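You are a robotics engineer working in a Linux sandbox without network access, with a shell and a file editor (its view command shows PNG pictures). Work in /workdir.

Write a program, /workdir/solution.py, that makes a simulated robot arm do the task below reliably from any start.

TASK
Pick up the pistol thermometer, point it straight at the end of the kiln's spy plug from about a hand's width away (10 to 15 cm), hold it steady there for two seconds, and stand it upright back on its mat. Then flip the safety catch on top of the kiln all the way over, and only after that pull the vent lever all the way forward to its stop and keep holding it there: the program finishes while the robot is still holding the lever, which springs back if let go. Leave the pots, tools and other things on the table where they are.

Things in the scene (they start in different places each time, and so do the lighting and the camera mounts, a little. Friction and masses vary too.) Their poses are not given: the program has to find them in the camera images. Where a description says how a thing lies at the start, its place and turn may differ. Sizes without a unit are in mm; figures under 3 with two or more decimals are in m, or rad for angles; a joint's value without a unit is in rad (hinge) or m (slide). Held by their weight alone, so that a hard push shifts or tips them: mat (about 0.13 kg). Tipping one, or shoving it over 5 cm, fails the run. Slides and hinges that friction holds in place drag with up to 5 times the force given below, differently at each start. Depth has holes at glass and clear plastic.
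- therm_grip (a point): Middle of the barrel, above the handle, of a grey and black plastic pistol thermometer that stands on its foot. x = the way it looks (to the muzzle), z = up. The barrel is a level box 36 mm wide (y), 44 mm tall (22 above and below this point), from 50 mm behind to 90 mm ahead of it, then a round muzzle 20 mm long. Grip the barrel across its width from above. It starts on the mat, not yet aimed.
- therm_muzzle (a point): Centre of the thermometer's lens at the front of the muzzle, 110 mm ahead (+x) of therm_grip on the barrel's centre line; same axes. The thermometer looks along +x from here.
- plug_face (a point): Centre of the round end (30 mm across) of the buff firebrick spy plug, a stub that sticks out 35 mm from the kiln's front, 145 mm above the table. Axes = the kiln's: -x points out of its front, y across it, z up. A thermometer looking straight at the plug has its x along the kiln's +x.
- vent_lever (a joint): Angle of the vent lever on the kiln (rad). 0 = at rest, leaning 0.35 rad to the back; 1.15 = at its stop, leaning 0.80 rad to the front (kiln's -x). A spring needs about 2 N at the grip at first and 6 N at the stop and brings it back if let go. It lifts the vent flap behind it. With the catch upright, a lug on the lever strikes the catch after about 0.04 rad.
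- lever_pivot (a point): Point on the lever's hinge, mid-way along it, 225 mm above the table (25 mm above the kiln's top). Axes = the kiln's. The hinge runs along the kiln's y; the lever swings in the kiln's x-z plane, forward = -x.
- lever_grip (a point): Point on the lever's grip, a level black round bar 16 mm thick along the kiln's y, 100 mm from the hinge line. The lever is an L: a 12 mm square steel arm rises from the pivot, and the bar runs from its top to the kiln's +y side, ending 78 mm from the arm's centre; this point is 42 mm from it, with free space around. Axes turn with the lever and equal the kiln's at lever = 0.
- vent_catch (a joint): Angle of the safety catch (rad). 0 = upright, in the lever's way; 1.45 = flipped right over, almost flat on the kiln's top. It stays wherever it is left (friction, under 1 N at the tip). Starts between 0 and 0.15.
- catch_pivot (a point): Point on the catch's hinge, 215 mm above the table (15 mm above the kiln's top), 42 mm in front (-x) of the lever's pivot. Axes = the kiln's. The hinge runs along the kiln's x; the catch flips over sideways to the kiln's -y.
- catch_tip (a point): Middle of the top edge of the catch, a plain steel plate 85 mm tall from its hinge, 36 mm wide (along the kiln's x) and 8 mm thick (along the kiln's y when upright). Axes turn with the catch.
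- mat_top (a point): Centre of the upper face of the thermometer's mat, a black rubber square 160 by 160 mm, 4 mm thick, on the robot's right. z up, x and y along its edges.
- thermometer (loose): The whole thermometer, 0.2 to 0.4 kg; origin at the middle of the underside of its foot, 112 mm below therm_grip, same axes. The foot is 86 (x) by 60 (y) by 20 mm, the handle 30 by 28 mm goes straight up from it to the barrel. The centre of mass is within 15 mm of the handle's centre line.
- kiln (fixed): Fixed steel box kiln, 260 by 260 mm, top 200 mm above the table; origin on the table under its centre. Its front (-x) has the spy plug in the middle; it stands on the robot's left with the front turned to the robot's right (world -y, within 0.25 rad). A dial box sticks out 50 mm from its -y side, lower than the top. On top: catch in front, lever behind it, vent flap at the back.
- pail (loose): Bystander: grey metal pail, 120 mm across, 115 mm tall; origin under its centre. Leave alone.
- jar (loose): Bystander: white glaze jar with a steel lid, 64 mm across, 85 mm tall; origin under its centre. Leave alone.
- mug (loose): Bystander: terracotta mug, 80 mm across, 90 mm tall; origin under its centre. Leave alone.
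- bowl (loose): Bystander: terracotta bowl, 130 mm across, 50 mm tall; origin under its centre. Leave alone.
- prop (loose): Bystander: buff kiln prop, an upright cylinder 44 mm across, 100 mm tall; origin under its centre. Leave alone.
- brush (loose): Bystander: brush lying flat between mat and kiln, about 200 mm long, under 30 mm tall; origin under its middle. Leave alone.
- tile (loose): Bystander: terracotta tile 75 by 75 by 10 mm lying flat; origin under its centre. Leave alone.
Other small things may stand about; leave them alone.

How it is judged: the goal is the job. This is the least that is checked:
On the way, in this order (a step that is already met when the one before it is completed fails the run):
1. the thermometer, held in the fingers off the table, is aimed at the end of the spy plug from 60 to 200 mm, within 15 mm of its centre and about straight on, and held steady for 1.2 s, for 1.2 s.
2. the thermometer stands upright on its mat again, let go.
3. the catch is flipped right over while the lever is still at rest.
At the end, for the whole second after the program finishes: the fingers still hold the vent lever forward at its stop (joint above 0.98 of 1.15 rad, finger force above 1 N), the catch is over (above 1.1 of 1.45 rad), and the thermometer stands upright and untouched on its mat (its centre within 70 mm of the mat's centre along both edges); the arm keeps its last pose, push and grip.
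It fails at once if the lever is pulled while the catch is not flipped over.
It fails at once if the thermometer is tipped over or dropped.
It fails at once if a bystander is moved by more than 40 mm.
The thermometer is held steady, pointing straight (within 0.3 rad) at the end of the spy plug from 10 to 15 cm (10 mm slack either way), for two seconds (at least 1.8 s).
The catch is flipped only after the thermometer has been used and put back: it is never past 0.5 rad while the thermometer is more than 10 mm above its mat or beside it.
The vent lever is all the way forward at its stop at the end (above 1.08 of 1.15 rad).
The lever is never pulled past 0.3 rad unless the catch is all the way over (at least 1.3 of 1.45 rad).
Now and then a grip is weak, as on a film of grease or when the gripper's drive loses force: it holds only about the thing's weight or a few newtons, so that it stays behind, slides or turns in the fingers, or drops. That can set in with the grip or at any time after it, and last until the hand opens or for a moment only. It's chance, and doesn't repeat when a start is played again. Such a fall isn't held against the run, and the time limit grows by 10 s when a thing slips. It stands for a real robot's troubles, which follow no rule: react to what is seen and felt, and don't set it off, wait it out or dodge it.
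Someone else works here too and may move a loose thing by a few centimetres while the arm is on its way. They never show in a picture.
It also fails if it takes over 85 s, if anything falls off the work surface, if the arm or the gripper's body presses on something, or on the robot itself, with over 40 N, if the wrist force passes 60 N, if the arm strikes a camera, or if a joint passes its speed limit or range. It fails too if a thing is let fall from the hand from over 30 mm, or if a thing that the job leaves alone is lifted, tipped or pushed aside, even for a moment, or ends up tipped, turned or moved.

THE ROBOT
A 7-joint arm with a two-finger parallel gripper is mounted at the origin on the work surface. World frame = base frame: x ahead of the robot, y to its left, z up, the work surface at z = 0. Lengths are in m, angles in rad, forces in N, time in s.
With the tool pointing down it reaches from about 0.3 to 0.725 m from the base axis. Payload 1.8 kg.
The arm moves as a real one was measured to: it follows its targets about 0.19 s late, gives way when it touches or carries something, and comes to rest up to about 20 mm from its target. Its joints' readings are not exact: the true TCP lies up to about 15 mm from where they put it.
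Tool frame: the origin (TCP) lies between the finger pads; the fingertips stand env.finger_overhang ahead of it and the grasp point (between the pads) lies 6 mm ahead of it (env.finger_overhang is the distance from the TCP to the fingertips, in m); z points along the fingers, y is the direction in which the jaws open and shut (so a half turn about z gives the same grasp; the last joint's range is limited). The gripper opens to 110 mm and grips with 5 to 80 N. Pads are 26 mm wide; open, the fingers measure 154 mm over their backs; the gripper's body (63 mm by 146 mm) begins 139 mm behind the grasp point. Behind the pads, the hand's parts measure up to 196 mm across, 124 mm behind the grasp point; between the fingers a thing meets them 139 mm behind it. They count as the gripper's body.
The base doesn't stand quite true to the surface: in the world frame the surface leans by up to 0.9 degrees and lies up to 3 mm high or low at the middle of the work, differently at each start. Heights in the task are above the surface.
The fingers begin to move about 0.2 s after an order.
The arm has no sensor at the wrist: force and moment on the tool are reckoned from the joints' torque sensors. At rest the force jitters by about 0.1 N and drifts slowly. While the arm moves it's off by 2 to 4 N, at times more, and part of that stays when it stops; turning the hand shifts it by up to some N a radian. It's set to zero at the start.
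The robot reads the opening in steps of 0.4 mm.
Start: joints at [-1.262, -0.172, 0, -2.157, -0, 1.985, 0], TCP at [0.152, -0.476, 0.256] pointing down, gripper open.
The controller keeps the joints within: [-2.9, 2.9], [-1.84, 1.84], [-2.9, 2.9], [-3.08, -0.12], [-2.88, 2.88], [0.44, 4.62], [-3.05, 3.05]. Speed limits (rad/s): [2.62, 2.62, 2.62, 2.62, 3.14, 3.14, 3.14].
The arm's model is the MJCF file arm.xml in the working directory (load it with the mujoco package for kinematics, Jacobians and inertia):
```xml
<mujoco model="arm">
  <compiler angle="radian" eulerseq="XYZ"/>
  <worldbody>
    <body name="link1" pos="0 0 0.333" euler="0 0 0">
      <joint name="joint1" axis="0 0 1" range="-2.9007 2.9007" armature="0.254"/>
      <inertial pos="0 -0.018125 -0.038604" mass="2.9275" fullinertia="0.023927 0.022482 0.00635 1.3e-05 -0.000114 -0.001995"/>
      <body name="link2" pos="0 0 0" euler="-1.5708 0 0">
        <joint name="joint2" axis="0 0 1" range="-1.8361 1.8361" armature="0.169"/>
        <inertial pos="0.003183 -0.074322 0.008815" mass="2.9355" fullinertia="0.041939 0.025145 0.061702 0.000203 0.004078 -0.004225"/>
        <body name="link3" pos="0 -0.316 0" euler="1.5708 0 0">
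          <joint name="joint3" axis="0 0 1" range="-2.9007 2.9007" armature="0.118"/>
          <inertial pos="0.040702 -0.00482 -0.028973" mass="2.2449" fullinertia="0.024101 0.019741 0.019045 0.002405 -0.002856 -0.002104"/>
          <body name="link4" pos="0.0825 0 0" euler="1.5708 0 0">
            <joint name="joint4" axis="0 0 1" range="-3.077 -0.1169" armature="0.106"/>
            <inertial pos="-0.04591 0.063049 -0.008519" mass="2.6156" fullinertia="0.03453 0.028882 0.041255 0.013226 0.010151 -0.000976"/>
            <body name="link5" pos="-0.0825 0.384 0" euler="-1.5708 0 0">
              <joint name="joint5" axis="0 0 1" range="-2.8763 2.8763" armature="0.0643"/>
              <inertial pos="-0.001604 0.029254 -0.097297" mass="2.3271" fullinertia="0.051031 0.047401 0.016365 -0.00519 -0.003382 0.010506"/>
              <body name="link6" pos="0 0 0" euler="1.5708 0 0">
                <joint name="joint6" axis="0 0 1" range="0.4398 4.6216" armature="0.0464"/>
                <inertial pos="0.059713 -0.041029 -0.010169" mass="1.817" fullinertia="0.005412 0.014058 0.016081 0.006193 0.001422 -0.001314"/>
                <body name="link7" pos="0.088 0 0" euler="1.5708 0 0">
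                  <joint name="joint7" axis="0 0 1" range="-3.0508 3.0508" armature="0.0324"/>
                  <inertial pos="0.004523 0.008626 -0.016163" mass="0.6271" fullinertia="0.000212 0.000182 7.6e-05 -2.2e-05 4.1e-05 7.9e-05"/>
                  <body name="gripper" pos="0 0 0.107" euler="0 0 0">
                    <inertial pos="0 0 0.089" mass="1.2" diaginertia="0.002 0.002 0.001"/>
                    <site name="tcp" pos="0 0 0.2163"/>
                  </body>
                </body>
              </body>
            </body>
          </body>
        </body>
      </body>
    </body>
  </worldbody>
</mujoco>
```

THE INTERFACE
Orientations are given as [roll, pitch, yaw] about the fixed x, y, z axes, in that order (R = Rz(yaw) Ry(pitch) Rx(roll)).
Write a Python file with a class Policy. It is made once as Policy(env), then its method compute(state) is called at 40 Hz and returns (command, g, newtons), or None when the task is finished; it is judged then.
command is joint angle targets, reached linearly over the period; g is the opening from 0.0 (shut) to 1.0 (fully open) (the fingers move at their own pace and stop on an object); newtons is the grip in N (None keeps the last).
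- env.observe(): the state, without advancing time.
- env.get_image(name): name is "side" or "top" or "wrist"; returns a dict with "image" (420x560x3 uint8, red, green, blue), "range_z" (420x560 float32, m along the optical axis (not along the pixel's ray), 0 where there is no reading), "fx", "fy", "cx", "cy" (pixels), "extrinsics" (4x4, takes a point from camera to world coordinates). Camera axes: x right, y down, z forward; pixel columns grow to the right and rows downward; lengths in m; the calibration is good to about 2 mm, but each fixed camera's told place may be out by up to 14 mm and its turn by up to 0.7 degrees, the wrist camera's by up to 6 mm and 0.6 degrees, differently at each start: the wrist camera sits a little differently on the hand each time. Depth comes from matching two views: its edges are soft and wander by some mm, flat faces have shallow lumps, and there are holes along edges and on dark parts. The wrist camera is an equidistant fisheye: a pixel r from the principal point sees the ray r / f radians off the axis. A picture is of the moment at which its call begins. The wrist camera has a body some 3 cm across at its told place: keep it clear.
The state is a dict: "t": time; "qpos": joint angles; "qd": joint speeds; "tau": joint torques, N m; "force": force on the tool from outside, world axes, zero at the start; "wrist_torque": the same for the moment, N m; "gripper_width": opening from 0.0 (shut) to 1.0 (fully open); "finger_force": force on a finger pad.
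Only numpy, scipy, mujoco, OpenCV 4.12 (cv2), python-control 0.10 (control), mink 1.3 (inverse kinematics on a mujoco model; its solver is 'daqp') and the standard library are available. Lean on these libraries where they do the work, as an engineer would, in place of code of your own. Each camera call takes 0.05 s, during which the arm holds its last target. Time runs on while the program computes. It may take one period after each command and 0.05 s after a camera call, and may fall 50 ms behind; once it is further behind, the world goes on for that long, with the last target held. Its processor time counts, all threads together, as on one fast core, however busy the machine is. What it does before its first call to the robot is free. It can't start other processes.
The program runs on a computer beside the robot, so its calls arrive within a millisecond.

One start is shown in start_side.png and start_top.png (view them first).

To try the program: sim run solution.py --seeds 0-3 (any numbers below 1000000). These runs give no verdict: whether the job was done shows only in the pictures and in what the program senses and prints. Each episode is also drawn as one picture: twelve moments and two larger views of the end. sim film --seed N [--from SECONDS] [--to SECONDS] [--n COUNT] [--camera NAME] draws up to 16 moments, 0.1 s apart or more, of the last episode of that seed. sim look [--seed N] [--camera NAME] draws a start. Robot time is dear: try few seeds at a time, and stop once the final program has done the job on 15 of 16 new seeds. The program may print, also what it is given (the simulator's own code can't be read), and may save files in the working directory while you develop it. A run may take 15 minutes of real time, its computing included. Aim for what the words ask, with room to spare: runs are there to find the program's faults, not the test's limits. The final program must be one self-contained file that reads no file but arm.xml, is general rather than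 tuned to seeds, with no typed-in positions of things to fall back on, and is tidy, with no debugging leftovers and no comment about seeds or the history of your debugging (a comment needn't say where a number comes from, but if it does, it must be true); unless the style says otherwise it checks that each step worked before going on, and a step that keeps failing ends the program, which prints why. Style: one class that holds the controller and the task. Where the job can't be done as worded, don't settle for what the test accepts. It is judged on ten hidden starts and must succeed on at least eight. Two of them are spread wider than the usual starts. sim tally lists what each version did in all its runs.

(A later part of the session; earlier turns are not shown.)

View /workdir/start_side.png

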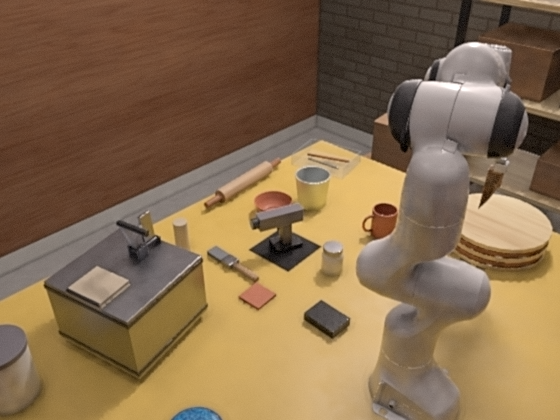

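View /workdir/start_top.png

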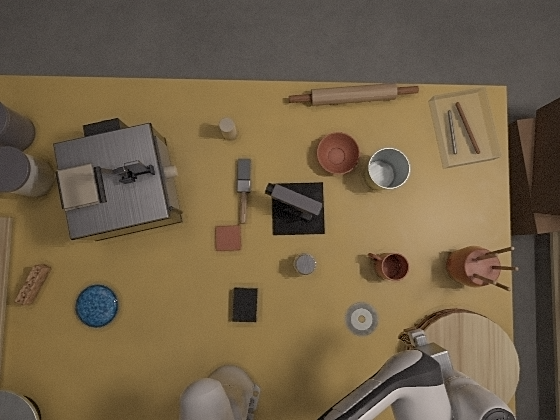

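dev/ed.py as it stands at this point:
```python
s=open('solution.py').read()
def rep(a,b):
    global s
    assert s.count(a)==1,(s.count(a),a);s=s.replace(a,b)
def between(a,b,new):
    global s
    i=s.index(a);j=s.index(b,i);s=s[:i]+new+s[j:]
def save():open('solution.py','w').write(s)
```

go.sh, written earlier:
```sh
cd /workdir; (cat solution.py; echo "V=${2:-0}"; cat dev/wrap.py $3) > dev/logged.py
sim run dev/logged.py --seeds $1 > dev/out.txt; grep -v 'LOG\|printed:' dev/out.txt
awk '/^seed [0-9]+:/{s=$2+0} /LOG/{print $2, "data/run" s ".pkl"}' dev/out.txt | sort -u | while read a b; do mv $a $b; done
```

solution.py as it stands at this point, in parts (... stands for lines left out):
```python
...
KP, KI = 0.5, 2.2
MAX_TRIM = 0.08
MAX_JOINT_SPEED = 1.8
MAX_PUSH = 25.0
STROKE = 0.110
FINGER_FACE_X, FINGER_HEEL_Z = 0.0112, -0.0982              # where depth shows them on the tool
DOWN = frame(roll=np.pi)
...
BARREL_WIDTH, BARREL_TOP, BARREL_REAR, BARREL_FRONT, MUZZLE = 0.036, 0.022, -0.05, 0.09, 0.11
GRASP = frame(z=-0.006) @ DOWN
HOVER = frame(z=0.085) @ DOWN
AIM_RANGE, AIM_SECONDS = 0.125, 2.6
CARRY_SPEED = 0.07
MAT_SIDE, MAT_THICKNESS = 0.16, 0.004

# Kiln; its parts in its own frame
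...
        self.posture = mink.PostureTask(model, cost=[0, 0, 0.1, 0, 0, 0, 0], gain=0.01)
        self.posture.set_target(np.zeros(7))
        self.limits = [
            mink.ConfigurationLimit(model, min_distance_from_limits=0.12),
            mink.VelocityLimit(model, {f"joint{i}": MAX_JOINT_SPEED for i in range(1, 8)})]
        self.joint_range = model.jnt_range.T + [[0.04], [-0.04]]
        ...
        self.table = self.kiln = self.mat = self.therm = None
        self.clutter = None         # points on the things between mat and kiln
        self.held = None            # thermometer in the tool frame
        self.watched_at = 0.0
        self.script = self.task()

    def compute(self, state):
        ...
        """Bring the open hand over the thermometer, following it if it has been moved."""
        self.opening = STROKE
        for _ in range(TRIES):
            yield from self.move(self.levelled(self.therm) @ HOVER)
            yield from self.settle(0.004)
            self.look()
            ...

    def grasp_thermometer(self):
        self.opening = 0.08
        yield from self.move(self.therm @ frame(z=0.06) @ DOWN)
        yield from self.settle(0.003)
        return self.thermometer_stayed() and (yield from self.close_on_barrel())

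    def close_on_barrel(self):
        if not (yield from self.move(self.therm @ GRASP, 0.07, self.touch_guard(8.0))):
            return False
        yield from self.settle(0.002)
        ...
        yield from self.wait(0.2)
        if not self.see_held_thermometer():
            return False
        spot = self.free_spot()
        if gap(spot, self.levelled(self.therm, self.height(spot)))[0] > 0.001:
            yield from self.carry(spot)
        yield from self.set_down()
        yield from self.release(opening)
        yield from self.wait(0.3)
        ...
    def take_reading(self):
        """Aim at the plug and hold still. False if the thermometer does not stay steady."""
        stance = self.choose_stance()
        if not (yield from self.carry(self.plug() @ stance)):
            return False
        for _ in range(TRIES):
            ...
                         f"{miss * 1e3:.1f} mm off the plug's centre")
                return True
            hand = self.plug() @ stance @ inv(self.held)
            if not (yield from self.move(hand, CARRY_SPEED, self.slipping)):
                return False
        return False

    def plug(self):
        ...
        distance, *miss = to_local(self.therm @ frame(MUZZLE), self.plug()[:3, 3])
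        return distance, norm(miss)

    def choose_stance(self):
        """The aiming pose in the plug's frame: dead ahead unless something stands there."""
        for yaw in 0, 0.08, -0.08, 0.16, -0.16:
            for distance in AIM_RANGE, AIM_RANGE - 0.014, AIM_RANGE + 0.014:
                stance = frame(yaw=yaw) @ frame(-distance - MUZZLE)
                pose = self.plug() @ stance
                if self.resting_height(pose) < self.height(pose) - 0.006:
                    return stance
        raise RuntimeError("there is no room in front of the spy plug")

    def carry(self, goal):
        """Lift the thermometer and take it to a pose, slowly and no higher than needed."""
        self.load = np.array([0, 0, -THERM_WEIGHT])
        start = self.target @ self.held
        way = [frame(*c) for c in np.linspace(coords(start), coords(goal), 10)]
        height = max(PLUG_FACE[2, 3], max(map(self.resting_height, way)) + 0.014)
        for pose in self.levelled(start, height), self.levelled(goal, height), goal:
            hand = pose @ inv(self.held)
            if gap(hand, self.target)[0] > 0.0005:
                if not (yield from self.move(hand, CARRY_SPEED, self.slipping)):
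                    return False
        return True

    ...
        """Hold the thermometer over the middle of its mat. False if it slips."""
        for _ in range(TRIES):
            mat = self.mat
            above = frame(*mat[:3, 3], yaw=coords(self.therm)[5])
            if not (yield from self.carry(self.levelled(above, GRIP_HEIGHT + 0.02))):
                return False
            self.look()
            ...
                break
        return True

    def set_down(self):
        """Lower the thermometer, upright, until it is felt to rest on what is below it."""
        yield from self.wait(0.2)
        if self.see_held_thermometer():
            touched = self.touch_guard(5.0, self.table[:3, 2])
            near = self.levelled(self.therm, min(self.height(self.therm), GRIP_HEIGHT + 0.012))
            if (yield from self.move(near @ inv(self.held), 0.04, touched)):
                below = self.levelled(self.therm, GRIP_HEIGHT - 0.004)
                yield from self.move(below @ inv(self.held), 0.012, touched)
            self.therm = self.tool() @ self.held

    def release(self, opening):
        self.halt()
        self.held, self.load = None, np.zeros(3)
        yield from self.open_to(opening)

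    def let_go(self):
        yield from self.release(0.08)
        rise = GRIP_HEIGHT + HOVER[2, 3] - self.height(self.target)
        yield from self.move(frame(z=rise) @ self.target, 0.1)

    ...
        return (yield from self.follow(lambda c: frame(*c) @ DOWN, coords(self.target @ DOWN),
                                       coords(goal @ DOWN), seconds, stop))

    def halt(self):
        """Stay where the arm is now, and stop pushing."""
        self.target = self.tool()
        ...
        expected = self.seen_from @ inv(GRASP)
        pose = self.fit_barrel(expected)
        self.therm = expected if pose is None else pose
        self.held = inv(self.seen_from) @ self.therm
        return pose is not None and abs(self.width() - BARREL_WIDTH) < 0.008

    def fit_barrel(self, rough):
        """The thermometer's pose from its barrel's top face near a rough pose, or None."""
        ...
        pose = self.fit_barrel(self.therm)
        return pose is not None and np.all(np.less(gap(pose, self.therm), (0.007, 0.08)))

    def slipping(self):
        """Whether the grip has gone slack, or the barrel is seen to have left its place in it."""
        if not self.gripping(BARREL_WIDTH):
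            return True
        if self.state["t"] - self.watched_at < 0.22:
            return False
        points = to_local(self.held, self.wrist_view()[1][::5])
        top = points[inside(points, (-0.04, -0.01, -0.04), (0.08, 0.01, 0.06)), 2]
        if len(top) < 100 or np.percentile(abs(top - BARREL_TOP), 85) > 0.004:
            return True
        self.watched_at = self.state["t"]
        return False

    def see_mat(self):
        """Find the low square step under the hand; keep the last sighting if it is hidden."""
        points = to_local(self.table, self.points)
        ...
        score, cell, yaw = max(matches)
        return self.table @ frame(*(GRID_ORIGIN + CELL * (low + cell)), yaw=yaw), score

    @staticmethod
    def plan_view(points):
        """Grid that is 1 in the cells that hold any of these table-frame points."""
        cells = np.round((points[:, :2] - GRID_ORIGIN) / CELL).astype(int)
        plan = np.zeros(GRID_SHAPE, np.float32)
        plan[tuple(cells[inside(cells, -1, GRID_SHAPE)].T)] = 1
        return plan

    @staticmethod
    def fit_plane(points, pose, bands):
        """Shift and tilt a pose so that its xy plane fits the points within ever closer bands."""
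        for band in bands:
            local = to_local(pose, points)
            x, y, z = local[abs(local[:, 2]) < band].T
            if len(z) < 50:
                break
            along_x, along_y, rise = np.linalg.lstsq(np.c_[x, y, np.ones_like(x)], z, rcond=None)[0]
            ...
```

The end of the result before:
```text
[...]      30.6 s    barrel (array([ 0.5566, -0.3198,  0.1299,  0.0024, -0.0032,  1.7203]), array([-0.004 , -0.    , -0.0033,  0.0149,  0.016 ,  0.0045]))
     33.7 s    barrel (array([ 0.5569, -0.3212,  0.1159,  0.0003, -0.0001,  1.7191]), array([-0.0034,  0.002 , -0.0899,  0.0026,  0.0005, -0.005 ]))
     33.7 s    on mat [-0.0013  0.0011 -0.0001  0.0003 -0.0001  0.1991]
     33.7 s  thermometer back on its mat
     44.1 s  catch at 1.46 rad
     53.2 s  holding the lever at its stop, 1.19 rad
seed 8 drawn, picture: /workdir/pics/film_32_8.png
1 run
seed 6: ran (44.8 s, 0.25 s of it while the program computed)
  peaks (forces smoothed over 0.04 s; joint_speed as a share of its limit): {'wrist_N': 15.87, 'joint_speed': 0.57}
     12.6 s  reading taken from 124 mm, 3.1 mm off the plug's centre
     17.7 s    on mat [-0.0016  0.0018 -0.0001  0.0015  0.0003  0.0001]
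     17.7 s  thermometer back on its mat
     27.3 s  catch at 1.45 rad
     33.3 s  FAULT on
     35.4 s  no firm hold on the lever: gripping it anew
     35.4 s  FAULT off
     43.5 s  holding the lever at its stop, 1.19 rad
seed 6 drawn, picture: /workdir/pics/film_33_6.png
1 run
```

```bash
cd /workdir; sim tally | tail -6; cat > dev/e6.py <<'E'
from ed import *
between('    def choose_stance','    def carry(','''    def choose_stance(self):
        """The aiming pose in the plug's frame: dead ahead, but for what the clutter demands."""
        for yaw in 0, 0.08, -0.08, 0.16, -0.16:
            for distance in AIM_RANGE, AIM_RANGE - 0.014, AIM_RANGE + 0.014:
                back = frame(-distance - MUZZLE)
                level = self.kiln @ PLUG_FACE @ frame(yaw=yaw) @ back
                rise = max(self.resting_height(level) + CLEARANCE - PLUG_FACE[2, 3], 0.0)
                pitch = rise / (distance + MUZZLE)
                if pitch < 0.11:
                    return frame(pitch=pitch, yaw=yaw) @ back
        raise RuntimeError("there is no room in front of the spy plug")

''')
rep('self.carry(self.plug() @ stance)','self.carry(self.kiln @ PLUG_FACE @ stance)')
rep('way)) + 0.014)','way)) + CLEARANCE)')
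rep('CARRY_SPEED = 0.07\n','CARRY_SPEED, CLEARANCE = 0.07, 0.017\n')
rep('''        for pose in self.levelled(start, height), self''','''        lifted = frame(z=height - self.height(start)) @ start
        for pose in lifted, self''')
between('    def set_down','    def release','''    def set_down(self):
        """Lower the thermometer until it is felt or seen to rest on what is below it."""
        yield from self.wait(0.2)
        if not self.see_held_thermometer():
            return
        touched = self.touch_guard(5.0, self.table[:3, 2])

        def landed():
            return touched() or min(self.barrel_rise()) > 0.003

        height = self.height(self.therm)
        hanging = height > self.resting_height(self.therm) + 0.005
        hand = (self.levelled(self.therm) if hanging else self.therm) @ inv(self.held)
        for goal, speed in (GRIP_HEIGHT + 0.012, 0.03), (GRIP_HEIGHT - 0.004, 0.012):
            if not (yield from self.move(frame(z=min(goal - height, 0)) @ hand, speed, landed)):
                break
        self.therm = self.tool() @ self.held

''')
between('    def slipping','    def see_mat','''    def slipping(self):
        """Whether the grip has gone slack, or the barrel is seen to have left its place in it."""
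        return not self.gripping(BARREL_WIDTH) or max(np.abs(self.barrel_rise())) > 0.004

    def barrel_rise(self):
        """Least and most that the barrel's top has risen in the hand, seen a few times a second."""
        if self.state["t"] - self.watched_at > 0.22:
            points = to_local(self.held @ frame(z=BARREL_TOP), self.wrist_view()[1][::5])
            top = points[inside(points, (-0.04, -0.01, -0.06), (0.08, 0.01, 0.04)), 2]
            self.rise = np.percentile(top, [10, 90]) if len(top) > 100 else (-np.inf, -np.inf)
            self.watched_at = self.state["t"]
        return self.rise

''')
rep('''        self.held = inv(self.seen_from) @ self.therm
''','''        self.held = inv(self.seen_from) @ self.therm
        self.rise, self.watched_at = (0.0, 0.0), self.state["t"]
''')
rep('''        self.watched_at = 0.0
''','''        self.rise, self.watched_at = (0.0, 0.0), 0.0
''')
rep('''        if gap(spot, self.levelled(self.therm, self.height(spot)))[0] > 0.001:
            yield from self.carry(spot)
''','''        if GRIP_HEIGHT < self.resting_height(self.therm) < self.height(self.therm):
            yield from self.carry(self.free_spot())
''')
rep('''        spot = self.free_spot()
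''','')
save()
E
python dev/e6.py; cat > dev/t.sh <<'E'
(echo "WHERE,AFTER,DUR,W,GREASE=$2"; cat dev/fault.py) > dev/f.py; bash dev/go.sh $1 ${3:-0} dev/f.py | grep -v 'rect\|kiln \[\|^1 run'
E
bash dev/t.sh 12 "'take_reading',7,99,.0365,1" 1; bash dev/t.sh 5 "'take_reading',5,.06,.0365,1" 1; bash dev/t.sh 7 "'take_reading',4.5,99,0,0" 1; sim tally | tail -4
```

```text
version 6, dev/logged.py: 8 runs, on seeds 6-13; peak wrist force 17 N, highest fall 0 mm, largest shift of a thing to be left alone 0 mm
version 7, dev/logged.py: 1 runs, on seeds 12; peak wrist force 2 N, highest fall 0 mm, largest shift of a thing to be left alone 0 mm
version 8, dev/logged.py: 1 runs, on seeds 3; peak wrist force 16 N, highest fall 0 mm, largest shift of a thing to be left alone 0 mm
version 9, dev/logged.py: 1 runs, on seeds 8; peak wrist force 16 N, highest fall 1 mm, largest shift of a thing to be left alone 42 mm
version 10, dev/logged.py: 1 runs, on seeds 6; peak wrist force 16 N, highest fall 0 mm, largest shift of a thing to be left alone 0 mm
The program as it stands hasn't run.
seed 12: ran (54.36 s, 0.38 s of it while the program computed)
  peaks (forces smoothed over 0.04 s; joint_speed as a share of its limit): {'wrist_N': 15.3, 'joint_speed': 0.58}
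      6.0 s    barrel (array([ 0.582 , -0.3298,  0.1154, -0.0013, -0.0008,  2.1606]), array([-0.0172,  0.0052, -0.0718,  0.0118,  0.0033,  0.0432]))
      6.6 s    barrel (array([ 0.5816, -0.331 ,  0.1154,  0.0027,  0.0001,  2.1553]), array([-0.    ,  0.0029, -0.0916,  0.0053, -0.0024, -0.0051]))
      7.2 s    barrel (array([ 0.5821, -0.3304,  0.1154,  0.0005, -0.0007,  2.1582]), array([-0.0008, -0.0003, -0.0653, -0.0032,  0.0019,  0.0007]))
      8.3 s    barrel (array([ 0.5824, -0.3282,  0.1154, -0.0005, -0.0002,  2.162 ]), array([ 0.002 , -0.0019, -0.0024, -0.0038, -0.001 ,  0.0063]))
      9.0 s    barrel (array([ 0.5807, -0.33  ,  0.1155,  0.0033, -0.0007,  2.1578]), array([ 0.0017,  0.0003, -0.0001, -0.0005, -0.0019,  0.0021]))
     14.4 s    barrel (array([ 0.6123, -0.0576,  0.1589, -0.0014,  0.0587,  1.6247]), array([ 0.0019,  0.0003, -0.0001,  0.0002,  0.0002,  0.002 ]))
     16.0 s  FAULT on
     16.4 s  the thermometer is not steady in the hand: gripping it anew
     16.7 s    barrel (array([ 0.6136, -0.0617,  0.1312, -0.006 , -0.0108,  1.6492]), array([ 0.0006,  0.0007, -0.0316,  0.0016, -0.0711,  0.0271]))
     16.9 s    barrel (array([ 0.6136, -0.0618,  0.1312, -0.0049, -0.0106,  1.65  ]), array([ 0.0004,  0.0006, -0.0315,  0.0024, -0.0709,  0.0278]))
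     17.4 s  FAULT off
     18.0 s    barrel (array([ 0.6033, -0.0947,  0.1212, -0.0531, -0.335 ,  1.4329]), array([-0.031 ,  0.011 , -0.0365, -0.0317, -0.3929, -0.1952]))
     19.6 s    barrel (array([ 0.5989, -0.099 ,  0.12  , -0.0346, -0.3316,  1.3673]), array([-0.0048,  0.0039, -0.0019,  0.001 ,  0.0099, -0.0636]))
     20.2 s    barrel (array([ 0.602 , -0.099 ,  0.12  , -0.033 , -0.3307,  1.4027]), array([-0.0049,  0.0005, -0.0016,  0.0134,  0.0103, -0.0303]))
     23.0 s    barrel (array([ 0.6128, -0.0574,  0.155 , -0.0023,  0.0383,  1.6272]), array([-0.0047,  0.0005, -0.0017,  0.0129,  0.0097, -0.03  ]))
     25.7 s    barrel (array([ 0.6128, -0.0577,  0.1551, -0.0021,  0.0379,  1.6293]), array([-0.0049,  0.0005, -0.0017,  0.0134,  0.0096, -0.0291]))
     25.7 s  reading taken from 125 mm, 1.2 mm off the plug's centre
     30.7 s    barrel (array([ 0.5634, -0.3487,  0.1304, -0.0034, -0.011 ,  1.6287]), array([-0.0051,  0.0005, -0.0017,  0.013 ,  0.0094, -0.0286]))
     33.8 s    barrel (array([ 0.562 , -0.3503,  0.1154,  0.0007, -0.0005,  1.6087]), array([-0.004 ,  0.0022, -0.0901,  0.0016,  0.0003, -0.0224]))
     33.8 s    on mat [-0.0044 -0.0015 -0.0006  0.0007 -0.0005  1.4487]
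     33.8 s  thermometer back on its mat
     44.4 s  catch at 1.45 rad
     53.0 s  holding the lever at its stop, 1.19 rad
seed 12 drawn, picture: /workdir/pics/film_34_12.png
seed 5: ran (51.58 s, 0.35 s of it while the program computed)
  peaks (forces smoothed over 0.04 s; joint_speed as a share of its limit): {'wrist_N': 15.83, 'joint_speed': 0.57}
      5.4 s    barrel (array([ 0.5856, -0.2731,  0.116 ,  0.0007, -0.0001,  1.1435]), array([-0.0056, -0.0107, -0.0693,  0.0041,  0.0092,  0.0007]))
      6.0 s    barrel (array([ 0.585 , -0.2738,  0.116 ,  0.0003, -0.    ,  1.1379]), array([-0.0015,  0.0022, -0.0924,  0.0051,  0.0015, -0.0061]))
      6.6 s    barrel (array([ 0.5857, -0.2731,  0.116 , -0.0001, -0.    ,  1.1432]), array([ 0.0003, -0.0011, -0.0657, -0.0027,  0.0004,  0.004 ]))
      7.8 s    barrel (array([ 0.5857, -0.2718,  0.116 , -0.0008,  0.0005,  1.1466]), array([ 0.0019,  0.0004, -0.0017, -0.0007, -0.0005,  0.0082]))
      8.5 s    barrel (array([ 0.5858, -0.2717,  0.116 ,  0.    ,  0.0002,  1.1426]), array([ 0.0021,  0.0001,  0.0001, -0.001 , -0.0007,  0.0044]))
     12.9 s    barrel (array([ 0.5505, -0.0665,  0.1483, -0.0009,  0.042 ,  1.4685]), array([ 0.0018,  0.0001,  0.0001,  0.0002, -0.0001,  0.0057]))
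     13.5 s  FAULT on
     13.6 s  FAULT off
     13.8 s  the thermometer is not steady in the hand: gripping it anew
     13.9 s    barrel (array([ 0.5526, -0.0672,  0.133 , -0.0069,  0.0364,  1.4575]), array([ 0.0032, -0.0004, -0.0242, -0.0039, -0.0059, -0.0023]))
     14.2 s    barrel (array([ 0.5524, -0.0672,  0.133 , -0.007 ,  0.0361,  1.4527]), array([ 0.0031, -0.0001, -0.0242, -0.0038, -0.0061, -0.0071]))
     15.1 s    barrel (array([ 0.552 , -0.069 ,  0.1321, -0.0142,  0.0187,  1.4525]), array([ 0.0021,  0.0007, -0.0246, -0.0077, -0.0236, -0.006 ]))
     16.3 s    barrel (array([ 0.5528, -0.0694,  0.1321, -0.0075,  0.0101,  1.4537]), array([-0.0007, -0.0017,  0.0014,  0.0054, -0.0085, -0.0007]))
     17.0 s    barrel (array([ 0.5529, -0.0695,  0.1321, -0.0081,  0.009 ,  1.4516]), array([-0.0014,  0.    , -0.0002,  0.0086, -0.0089, -0.0034]))
     19.3 s    barrel (array([ 0.5527, -0.0669,  0.145 , -0.0114,  0.0255,  1.4651]), array([-0.0014,  0.    , -0.0003,  0.0038, -0.0087, -0.0037]))
     21.3 s    barrel (array([ 0.5507, -0.0657,  0.1512,  0.    ,  0.0258,  1.4687]), array([-0.0015,  0.    , -0.0003,  0.0023, -0.0093, -0.0029]))
     24.0 s    barrel (array([ 0.5506, -0.0656,  0.1512,  0.0012,  0.0257,  1.466 ]), array([-0.0014,  0.0002, -0.0003,  0.0035, -0.0092, -0.0056]))
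     24.0 s  reading taken from 125 mm, 0.5 mm off the plug's centre
     28.1 s    barrel (array([ 0.6087, -0.297 ,  0.1324, -0.0002, -0.0077,  1.4688]), array([-0.0015, -0.    , -0.0003,  0.0051, -0.009 , -0.0032]))
     31.4 s    barrel (array([ 0.609 , -0.2972,  0.1159, -0.0008, -0.001 ,  1.4626]), array([ 0.0002, -0.0009, -0.0902,  0.0003, -0.0009, -0.0058]))
     31.4 s    on mat [ 0.0027  0.0012 -0.0001 -0.0008 -0.001   0.0226]
     31.4 s  thermometer back on its mat
     41.6 s  catch at 1.45 rad
     50.2 s  holding the lever at its stop, 1.18 rad
seed 5 drawn, picture: /workdir/pics/film_35_5.png
seed 7: ran (48.88 s, 0.33 s of it while the program computed)
  peaks (forces smoothed over 0.04 s; joint_speed as a share of its limit): {'wrist_N': 16.9, 'joint_speed': 0.55}
      5.1 s    barrel (array([ 0.562 , -0.2204,  0.1161, -0.0019, -0.0002,  1.5059]), array([-0.0055, -0.0067, -0.0812,  0.0034,  0.0068,  0.0151]))
      5.6 s    barrel (array([ 0.5617, -0.2206,  0.1161, -0.0019, -0.0005,  1.5073]), array([ 0.0015,  0.0028, -0.0932,  0.0037, -0.0015,  0.0026]))
      6.3 s    barrel (array([ 0.5619, -0.2204,  0.1161, -0.0017, -0.0003,  1.5077]), array([ 0.0008, -0.0015, -0.0652, -0.0031, -0.0008,  0.0022]))
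      7.4 s    barrel (array([ 0.5619, -0.2185,  0.1161,  0.0023, -0.0001,  1.5114]), array([ 0.0021,  0.0002, -0.0016,  0.0039, -0.0016,  0.0027]))
      8.1 s    barrel (array([ 0.5617, -0.2184,  0.1161,  0.0003,  0.0001,  1.5102]), array([ 0.0021,  0.0002,  0.0001,  0.0011, -0.0013,  0.0015]))
     12.5 s    barrel (array([ 0.5245, -0.0586,  0.1519, -0.0042,  0.0435,  1.448 ]), array([ 0.0019,  0.0001,  0.    , -0.0008, -0.0014,  0.0028]))
     12.6 s  FAULT on
     12.7 s  the thermometer is not steady in the hand: gripping it anew
     12.9 s    barrel (array([ 0.5246, -0.0586,  0.1518, -0.0038,  0.0474,  1.4469]), array([ 0.002 ,  0.0001, -0.    , -0.0002,  0.0024,  0.0015]))
     13.1 s    barrel (array([ 0.5245, -0.0589,  0.1519, -0.0028,  0.0478,  1.448 ]), array([ 0.002 ,  0.0002, -0.    ,  0.0009,  0.0028,  0.0031]))
     14.2 s  FAULT off
     14.9 s    barrel (array([ 0.5201, -0.0953,  0.1195,  0.0039, -0.2337,  1.3753]), array([-0.0317,  0.    , -0.0115,  0.0091, -0.2317, -0.0688]))
     15.7 s    barrel (array([ 0.5175, -0.0979,  0.1192,  0.0007, -0.2341,  1.3701]), array([-0.0037,  0.0037, -0.0007, -0.0038,  0.0017, -0.0113]))
     16.3 s    barrel (array([ 0.5207, -0.0977,  0.119 ,  0.0106, -0.22  ,  1.3851]), array([-0.0031,  0.0001, -0.0006,  0.008 ,  0.0187,  0.0063]))
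     19.4 s    barrel (array([ 0.526 , -0.0577,  0.1504, -0.0035,  0.0376,  1.4508]), array([-0.0028,  0.0002, -0.0006,  0.009 ,  0.0204,  0.0067]))
     22.1 s    barrel (array([ 0.5262, -0.0577,  0.1504, -0.0041,  0.0375,  1.4538]), array([-0.0028,  0.0001, -0.0006,  0.0083,  0.0203,  0.0097]))
     22.1 s  reading taken from 125 mm, 3.4 mm off the plug's centre
     25.6 s    barrel (array([ 0.5472, -0.2366,  0.1305,  0.0027, -0.0079,  1.4526]), array([-0.003 ,  0.    , -0.0006,  0.0081,  0.0201,  0.0094]))
     28.9 s    barrel (array([ 0.5472, -0.238 ,  0.1161, -0.0002, -0.0002,  1.4518]), array([-0.0045,  0.0011, -0.0897,  0.0015,  0.0007, -0.0023]))
     28.9 s    on mat [-0.0036 -0.0054  0.0001 -0.0002 -0.0002  1.2918]
     28.9 s  thermometer back on its mat
     39.0 s  catch at 1.45 rad
     47.5 s  holding the lever at its stop, 1.17 rad
seed 7 drawn, picture: /workdir/pics/film_36_7.png
version 11, dev/logged.py: 1 runs, on seeds 12; peak wrist force 15 N, highest fall 15 mm, largest shift of a thing to be left alone 10 mm
version 12, dev/logged.py: 1 runs, on seeds 5; peak wrist force 16 N, highest fall 4 mm, largest shift of a thing to be left alone 2 mm
version 13, dev/logged.py: 1 runs, on seeds 7; peak wrist force 17 N, highest fall 0 mm, largest shift of a thing to be left alone 4 mm
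The program as it stands hasn't run.
```

```bash
cd /workdir; cat > dev/e7.py <<'E'
from ed import *
between('    def choose_stance','    def carry(','''    def choose_stance(self):
        """The aiming pose in the plug's frame: dead ahead, but for what the clutter demands."""
        for yaw in 0, 0.08, -0.08, 0.16, -0.16:
            plug = self.kiln @ PLUG_FACE @ frame(yaw=yaw)
            rests = [self.resting_height(plug @ frame(-reach - MUZZLE)) for reach in AIM_RANGES]
            best = np.flatnonzero(np.less(rests, min(rests) + 0.008))[0]
            back = AIM_RANGES[best] + MUZZLE
            pitch = max(rests[best] + CLEARANCE - PLUG_FACE[2, 3], 0.0) / back
            if pitch < 0.11:
                return frame(pitch=pitch, yaw=yaw) @ frame(-back)
        raise RuntimeError("there is no room in front of the spy plug")

''')
rep('AIM_RANGE, AIM_SECONDS = 0.125, 2.6','AIM_RANGES = 0.127, 0.14, 0.112         # muzzle to plug, in order of preference\nAIM_SECONDS = 2.3')
rep('def carry(self, goal):','def carry(self, goal, stop):')
rep('''                if not (yield from self.move(hand, CARRY_SPEED, self.slipping)):
                    return False
        return True''','''                if not (yield from self.move(hand, CARRY_SPEED, stop)):
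                    return False
        return True''')
rep('self.carry(self.kiln @ PLUG_FACE @ stance)','self.carry(self.kiln @ PLUG_FACE @ stance, self.slipping)')
rep('self.carry(self.free_spot())','self.carry(self.free_spot(), self.barrel_shifted)')
rep('''            above = frame(*mat[:3, 3], yaw=coords(self.therm)[5])
            if not (yield from self.carry(self.levelled(above, GRIP_HEIGHT + 0.02))):''','''            above = self.levelled(frame(*mat[:3, 3], yaw=coords(self.therm)[5]), GRIP_HEIGHT + 0.02)
            if not (yield from self.carry(above, self.slipping)):''')
rep('''or max(np.abs(self.barrel_rise())) > 0.004
''','''or self.barrel_shifted()

    def barrel_shifted(self):
        return max(np.abs(self.barrel_rise())) > 0.004
''')
rep('self.move(self.levelled(self.therm) @ HOVER)','self.move(self.within_turn(self.levelled(self.therm)) @ HOVER)')
rep('self.move(self.therm @ frame(z=0.06) @ DOWN)','self.move(self.within_turn(self.therm) @ frame(z=0.06) @ DOWN)')
rep('''        if not (yield from self.move(self.therm @ GRASP, 0.07''','''        hand = self.within_turn(self.therm) @ GRASP
        if not (yield from self.move(hand, 0.07''')
rep('''    def halt(self):''','''    @staticmethod
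    def within_turn(pose):
        """The pose turned no further than the last joint allows; closing jaws take up the rest."""
        x, y, z, roll, pitch, yaw = coords(pose)
        bearing = np.arctan2(y, x)
        return frame(x, y, z, roll, pitch, np.clip(yaw, bearing - MAX_TURN, bearing + MAX_TURN))

    def halt(self):''')
rep('MAX_PUSH = 25.0\n','MAX_TURN = 2.88\nMAX_PUSH = 25.0\n')
rep('min_distance_from_limits=0.12','min_distance_from_limits=0.09')
rep('above = self.levelled','above = self.levelled')
save()
E
python dev/e7.py; echo "MAX_TURN=2.38" > dev/g.py; bash dev/go.sh 12 0 dev/g.py; bash dev/t.sh 7 "'take_reading',4.8,99,0,0"; bash dev/t.sh 8 "'carry_to_mat',1.6,99,.0365,1"; sim tally | tail -4; sed -n 40,400p solution.py
```

```text
seed 12: ran (45.61 s, 0.33 s of it while the program computed)
  peaks (forces smoothed over 0.04 s; joint_speed as a share of its limit): {'wrist_N': 15.25, 'joint_speed': 0.58}
     16.9 s  reading taken from 128 mm, 0.1 mm off the plug's centre
     25.2 s    on mat [-0.0034 -0.002  -0.0006 -0.0007 -0.0001  1.47  ]
     25.2 s  thermometer back on its mat
     35.7 s  catch at 1.45 rad
     44.3 s  holding the lever at its stop, 1.19 rad
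seed 12 drawn, picture: /workdir/pics/film_37_12.png
1 run
seed 7: ran (50.52 s, 0.32 s of it while the program computed)
  peaks (forces smoothed over 0.04 s; joint_speed as a share of its limit): {'wrist_N': 17.2, 'joint_speed': 0.55}
     12.9 s  FAULT on
     12.9 s  the thermometer is not steady in the hand: gripping it anew
     16.0 s  FAULT off
     24.0 s  reading taken from 128 mm, 3.3 mm off the plug's centre
     30.5 s    on mat [-0.0038 -0.0059  0.0001 -0.0003 -0.0005  1.2842]
     30.5 s  thermometer back on its mat
     40.5 s  catch at 1.45 rad
     49.1 s  holding the lever at its stop, 1.17 rad
seed 7 drawn, picture: /workdir/pics/film_38_7.png
seed 8: ran (49.61 s, 0.33 s of it while the program computed)
  peaks (forces smoothed over 0.04 s; joint_speed as a share of its limit): {'wrist_N': 15.47, 'joint_speed': 0.58}
     16.6 s  reading taken from 129 mm, 1.7 mm off the plug's centre
     18.2 s  FAULT on
     18.6 s  the thermometer is not steady in the hand: gripping it anew
     19.8 s  FAULT off
     28.8 s    on mat [ 0.0004  0.0003 -0.0001 -0.0003 -0.0004  0.1618]
     28.8 s  thermometer back on its mat
     39.3 s  catch at 1.46 rad
     48.3 s  holding the lever at its stop, 1.19 rad
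seed 8 drawn, picture: /workdir/pics/film_39_8.png
version 14, dev/logged.py: 1 runs, on seeds 12; peak wrist force 15 N, highest fall 0 mm, largest shift of a thing to be left alone 0 mm
version 15, dev/logged.py: 1 runs, on seeds 7; peak wrist force 17 N, highest fall 0 mm, largest shift of a thing to be left alone 0 mm
version 16, dev/logged.py: 1 runs, on seeds 8; peak wrist force 16 N, highest fall 7 mm, largest shift of a thing to be left alone 4 mm
The program as it stands hasn't run.
    return norm(a[:3, 3] - b[:3, 3]), Rotation.from_matrix(a[:3, :3].T @ b[:3, :3]).magnitude()


def inside(points, low, high):
    return ((points > low) & (points < high)).all(axis=-1)


# Arm and gripper
PERIOD = 0.025
# The arm as springs and dampers to a delayed target, fitted to recorded motions.
DELAY = 0.09
JOINT_STIFFNESS = np.diag([57, 49, 52, 31, 139, 45, 23])
JOINT_DAMPING = np.diag([7.9, 8.3, 6.5, 7.5, 15.3, 4.6, 2.7])
TOOL_STIFFNESS = np.diag([308] * 3 + [22] * 3)
TOOL_DAMPING = np.diag([25] * 3 + [3] * 3)
FRICTION = np.array([1.05, 1.05, 0.7, 0.68, 2.6, 1.25, 0.5])
STRAY_TORQUE = np.array([0.15, 1.4, 0.3, -0.75, 0.47, -0.13, 0.08])
SMOOTHING = 16.0                # rad/s, of the filter on the planned joint angles
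KP, KI = 0.5, 2.2
MAX_TRIM = 0.08
MAX_JOINT_SPEED = 1.8
MAX_TURN = 2.88
MAX_PUSH = 25.0
STROKE = 0.110
FINGER_FACE_X, FINGER_HEEL_Z = 0.0112, -0.0982              # where depth shows them on the tool
DOWN = frame(roll=np.pi)
LEAN = 0.33                     # the hand leans outward over the kiln, to stay within reach
TRIES = 4

# Thermometer; its frame is therm_grip
GRIP_HEIGHT = 0.112
THERM_WEIGHT = 3.0
BARREL_WIDTH, BARREL_TOP, BARREL_REAR, BARREL_FRONT, MUZZLE = 0.036, 0.022, -0.05, 0.09, 0.11
GRASP = frame(z=-0.006) @ DOWN
HOVER = frame(z=0.085) @ DOWN
AIM_RANGES = 0.127, 0.14, 0.112         # muzzle to plug, in order of preference
AIM_SECONDS = 2.3
CARRY_SPEED, CLEARANCE = 0.07, 0.017
MAT_SIDE, MAT_THICKNESS = 0.16, 0.004

# Kiln; its parts in its own frame
KILN_SIDE, KILN_TOP = 0.26, 0.2
PLUG_FACE = frame(-0.165, 0, 0.145)
CATCH_PIVOT = frame(-0.092, 0, 0.215)
LEVER_PIVOT = frame(-0.050, 0, 0.225)
CATCH_OVER = 1.45
LEVER_BACK, LEVER_STOP, LEVER_LENGTH, BAR_THICKNESS = 0.35, 1.15, 0.1, 0.016

# Plan-view grid over the arm's reach
CELL, GRID_ORIGIN, GRID_SHAPE = 0.004, np.array([0.15, -0.62]), (190, 335)
EDGE_LOSS = 0.0015              # how far inside a face's edge its depth points end


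class Policy:
    def __init__(self, env):
        self.env = env
        model = mujoco.MjModel.from_xml_path("arm.xml")
        self.planned = mink.Configuration(model)
        self.measured = mink.Configuration(model)
        self.reach = mink.FrameTask("tcp", "site", 1.0, 0.4, lm_damping=1.0)
        self.posture = mink.PostureTask(model, cost=[0, 0, 0.1, 0, 0, 0, 0], gain=0.01)
        self.posture.set_target(np.zeros(7))
        self.limits = [
            mink.ConfigurationLimit(model, min_distance_from_limits=0.09),
            mink.VelocityLimit(model, {f"joint{i}": MAX_JOINT_SPEED for i in range(1, 8)})]
        self.joint_range = model.jnt_range.T + [[0.04], [-0.04]]
        self.rng = np.random.default_rng(0)
        self.rays = {}

        self.state = env.observe()
        self.planned.update(self.state["qpos"])
        self.target = self.tool()
        self.smooth, self.smooth_speed = self.planned.q, np.zeros(7)
        self.history = deque([np.r_[self.state["t"], self.smooth]], maxlen=8)
        self.periods = 1            # control periods since the last command
        self.forces = deque([self.state["force"]], maxlen=5)
        self.trim = np.zeros(7)
        self.drag = np.zeros(7)     # which way each joint works against its friction, -1 to 1
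        self.load = np.zeros(3)     # force expected on the tool from outside
        self.trimming = True
        self.opening, self.newtons = STROKE, 40.0

        self.mount = None           # wrist camera on the tool, as told
        self.mount_shift = None     # correction to that, tool axes
        self.points = None          # last wrist picture: scene points without the hand,
        self.seen_from = None       # and the tool's pose
        self.table = self.kiln = self.mat = self.therm = None
        self.clutter = None         # points on the things between mat and kiln
        self.held = None            # thermometer in the tool frame
        self.rise, self.watched_at = (0.0, 0.0), 0.0
        self.script = self.task()

    def compute(self, state):
        self.periods = int(np.clip(round((state["t"] - self.state["t"]) / PERIOD), 1, 3))
        self.state = state
        self.forces.append(state["force"])
        try:
            next(self.script)
        except StopIteration:
            return None
        except RuntimeError as reason:
            self.say(f"stopped: {reason}")
            return None
        return self.servo(), self.opening / STROKE, self.newtons

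    def say(self, text):
        print(f"{self.state['t']:5.1f} s  {text}")

    # ------------------------------------------------------------------ task

    def task(self):
        self.calibrate_wrist_camera()
        self.survey()
        yield from self.inspect_kiln_front()
        yield from self.use_thermometer()
        yield from self.flip_catch()
        yield from self.hold_lever()

    def inspect_kiln_front(self):
        """The plug is out of the wrist camera's view while aiming, so measure it first."""
        view = self.kiln @ frame(-0.29, 0, 0.26) @ DOWN
        yield from self.move(view, speed=0.25)
        yield from self.measure_kiln()
        self.clutter = self.raised_points()

    def use_thermometer(self):
        reading_taken = False
        yield from self.find_thermometer()
        for attempt in range(TRIES + 1):
            if self.held is not None or (yield from self.grasp_thermometer()):
                reading_taken = reading_taken or (yield from self.take_reading())
                if reading_taken and (yield from self.carry_to_mat()):
                    yield from self.set_down()
                elif (yield from self.regrip(0.056 + 0.012 * attempt)):
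                    continue
            yield from self.let_go()
            yield from self.find_thermometer()
            if reading_taken and self.stands_on_mat():
                self.say("thermometer back on its mat")
                return
            self.say("picking the thermometer up again")
        raise RuntimeError("the thermometer could not be used and put back")

    def find_thermometer(self):
        """Bring the open hand over the thermometer, following it if it has been moved."""
        self.opening = STROKE
        for _ in range(TRIES):
            yield from self.move(self.within_turn(self.levelled(self.therm)) @ HOVER)
            yield from self.settle(0.004)
            self.look()
            found = self.see_free_thermometer()
            if found is None:
                continue
            distance, angle = gap(found, self.therm)
            self.therm = found
            if distance < 0.012 and angle < 0.1:
                self.see_mat()
                self.update_clutter()
                return
        raise RuntimeError("no standing thermometer in view")

    def grasp_thermometer(self):
        self.opening = 0.08
        yield from self.move(self.within_turn(self.therm) @ frame(z=0.06) @ DOWN)
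        yield from self.settle(0.003)
        return self.thermometer_stayed() and (yield from self.close_on_barrel())

    def close_on_barrel(self):
        hand = self.within_turn(self.therm) @ GRASP
        if not (yield from self.move(hand, 0.07, self.touch_guard(8.0))):
            return False
        yield from self.settle(0.002)
        return (self.thermometer_stayed() and (yield from self.grip(BARREL_WIDTH, 50.0))
                and self.see_held_thermometer())

    def regrip(self, opening):
        """After a slip, rest the thermometer and grip it anew, the fingers staying around it."""
        self.say("the thermometer is not steady in the hand: gripping it anew")
        yield from self.wait(0.2)
        if not self.see_held_thermometer():
            return False
        if GRIP_HEIGHT < self.resting_height(self.therm) < self.height(self.therm):
            yield from self.carry(self.free_spot(), self.barrel_shifted)
        yield from self.set_down()
        yield from self.release(opening)
        yield from self.wait(0.3)
        self.look()
        pose = self.fit_barrel(self.therm)
        if pose is None:
            return False
        self.therm = pose
        return (yield from self.close_on_barrel())

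    def take_reading(self):
        """Aim at the plug and hold still. False if the thermometer does not stay steady."""
        stance = self.choose_stance()
        if not (yield from self.carry(self.kiln @ PLUG_FACE @ stance, self.slipping)):
            return False
        for _ in range(TRIES):
            yield from self.settle(0.0015, self.slipping)
            self.trimming = False
            if not ((yield from self.wait(0.25, self.slipping)) and self.see_held_thermometer()):
                return False
            if self.aim_error()[1] < 0.004:
                before = self.therm
                if not ((yield from self.wait(AIM_SECONDS, self.slipping))
                        and self.see_held_thermometer()):
                    return False
                distance, miss = self.aim_error()
                if miss > 0.007 or not 0.1 < distance < 0.15 or gap(before, self.therm)[0] > 0.003:
                    return False
                self.say(f"reading taken from {distance * 1e3:.0f} mm, "
                         f"{miss * 1e3:.1f} mm off the plug's centre")
                return True
            hand = self.plug() @ stance @ inv(self.held)
            if not (yield from self.move(hand, CARRY_SPEED, self.slipping)):
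                return False
        return False

    def plug(self):
        return self.levelled(self.kiln, 0.0) @ PLUG_FACE

    def aim_error(self):
        """The plug's distance ahead of the muzzle, and from the thermometer's line of sight."""
        distance, *miss = to_local(self.therm @ frame(MUZZLE), self.plug()[:3, 3])
        return distance, norm(miss)

    def choose_stance(self):
        """The aiming pose in the plug's frame: dead ahead, but for what the clutter demands."""
        for yaw in 0, 0.08, -0.08, 0.16, -0.16:
            plug = self.kiln @ PLUG_FACE @ frame(yaw=yaw)
            rests = [self.resting_height(plug @ frame(-reach - MUZZLE)) for reach in AIM_RANGES]
            best = np.flatnonzero(np.less(rests, min(rests) + 0.008))[0]
            back = AIM_RANGES[best] + MUZZLE
            pitch = max(rests[best] + CLEARANCE - PLUG_FACE[2, 3], 0.0) / back
            if pitch < 0.11:
                return frame(pitch=pitch, yaw=yaw) @ frame(-back)
        raise RuntimeError("there is no room in front of the spy plug")

    def carry(self, goal, stop):
        """Lift the thermometer and take it to a pose, slowly and no higher than needed."""
        self.load = np.array([0, 0, -THERM_WEIGHT])
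        start = self.target @ self.held
        way = [frame(*c) for c in np.linspace(coords(start), coords(goal), 10)]
        height = max(PLUG_FACE[2, 3], max(map(self.resting_height, way)) + CLEARANCE)
        lifted = frame(z=height - self.height(start)) @ start
        for pose in lifted, self.levelled(goal, height), goal:
            hand = pose @ inv(self.held)
            if gap(hand, self.target)[0] > 0.0005:
                if not (yield from self.move(hand, CARRY_SPEED, stop)):
                    return False
        return True

    def carry_to_mat(self):
        """Hold the thermometer over the middle of its mat. False if it slips."""
        for _ in range(TRIES):
            mat = self.mat
            above = self.levelled(frame(*mat[:3, 3], yaw=coords(self.therm)[5]), GRIP_HEIGHT + 0.02)
            if not (yield from self.carry(above, self.slipping)):
                return False
            self.look()
            self.see_mat()
            if gap(mat, self.mat)[0] < 0.015:
                break
        return True

    def set_down(self):
        """Lower the thermometer until it is felt or seen to rest on what is below it."""
        yield from self.wait(0.2)
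        if not self.see_held_thermometer():
            return
        touched = self.touch_guard(5.0, self.table[:3, 2])

        def landed():
            return touched() or min(self.barrel_rise()) > 0.003

        height = self.height(self.therm)
        hanging = height > self.resting_height(self.therm) + 0.005
        hand = (self.levelled(self.therm) if hanging else self.therm) @ inv(self.held)
        for goal, speed in (GRIP_HEIGHT + 0.012, 0.03), (GRIP_HEIGHT - 0.004, 0.012):
            if not (yield from self.move(frame(z=min(goal - height, 0)) @ hand, speed, landed)):
                break
        self.therm = self.tool() @ self.held

    def release(self, opening):
        self.halt()
        self.held, self.load = None, np.zeros(3)
        yield from self.open_to(opening)

    def let_go(self):
        yield from self.release(0.08)
        rise = GRIP_HEIGHT + HOVER[2, 3] - self.height(self.target)
        yield from self.move(frame(z=rise) @ self.target, 0.1)

    def flip_catch(self):
        """Push the catch round its hinge with the shut fingertips, down onto its stop."""
        hand = frame(roll=-LEAN) @ DOWN

        def pushing_at(angle):
            tip = (frame(roll=angle) @ frame(-0.002, 0.006, 0.066))[:3, 3]
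            return self.kiln @ CATCH_PIVOT @ frame(*tip) @ hand @ frame(z=-self.env.finger_overhang)

        view = frame(-0.16, 0.03, 0.385) @ hand
        yield from self.move(self.kiln @ frame(-0.3, 0.03, 0.35) @ hand)
        yield from self.move(self.kiln @ view)
        yield from self.measure_kiln()
        for _ in range(TRIES):
            start = self.see_catch_angle() - 0.4
            self.opening, self.newtons = 0.0, 30.0
            yield from self.move(frame(z=0.05) @ pushing_at(start))
            yield from self.open_to(0.0)
            if (yield from self.move(pushing_at(start), 0.07, self.touch_guard(10.0))):
                if (yield from self.follow(pushing_at, start, 1.25, 2.2, self.touch_guard(18.0))):
                    pressed = self.touch_guard(7.0, self.kiln[:3, 2])
                    yield from self.follow(pushing_at, 1.25, CATCH_OVER + 0.15, 1.2, pressed)
            self.halt()
            yield from self.move(frame(z=0.1) @ self.target)
            self.opening = STROKE
            yield from self.move(self.kiln @ view)
            yield from self.measure_kiln()
            angle = self.see_catch_angle()
            self.say(f"catch at {angle:.2f} rad")
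            if angle > CATCH_OVER - 0.06:
                return
        raise RuntimeError("the catch does not go all the way over")

    def hand_on_lever(self, angle):
        bar = LEVER_PIVOT @ frame(pitch=LEVER_BACK - angle) @ frame(0, 0.046, LEVER_LENGTH)
        lean = np.interp(norm(self.kiln[:2, 3]), (0.58, 0.72), (0, LEAN))
        return self.kiln @ bar @ frame(roll=-lean) @ frame(yaw=-np.pi / 2) @ DOWN

    def hold_lever(self):
        for _ in range(TRIES):
            self.opening = 0.06
            yield from self.move(self.hand_on_lever(0) @ frame(z=-0.08))
            yield from self.settle(0.003)
            if (yield from self.move(self.hand_on_lever(0), 0.07, self.touch_guard(10.0))):
                yield from self.settle(0.002)
                if (yield from self.grip(BAR_THICKNESS, 40.0)) and (yield from self.pull_lever()):
                    return
            self.say("no firm hold on the lever: gripping it anew")
            yield from self.open_to(0.06)
        raise RuntimeError("the lever could not be held at its stop")

    def pull_lever(self):
        """Pull the lever until more force takes it no further. If the grip fails, lead it back."""
        def lost():
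            return not self.gripping(BAR_THICKNESS)

        def pulling(angle):
            hand = self.hand_on_lever(angle)
            newtons = np.interp(angle, (0, LEVER_STOP, LEVER_STOP + 0.24), (2, 6, 18))
            self.load = -newtons * hand[:3, 1]
            return hand

        angle, reached = 0.0, 0.0
        for goal in LEVER_STOP + np.array([0.06, 0.12, 0.18, 0.24]):
            seconds = 0.3 + 2.2 * (goal - angle)
            pulled = yield from self.follow(pulling, angle, goal, seconds, lost, trimming=False)
            if not (pulled and (yield from self.wait(0.6, lost))):
                break
```

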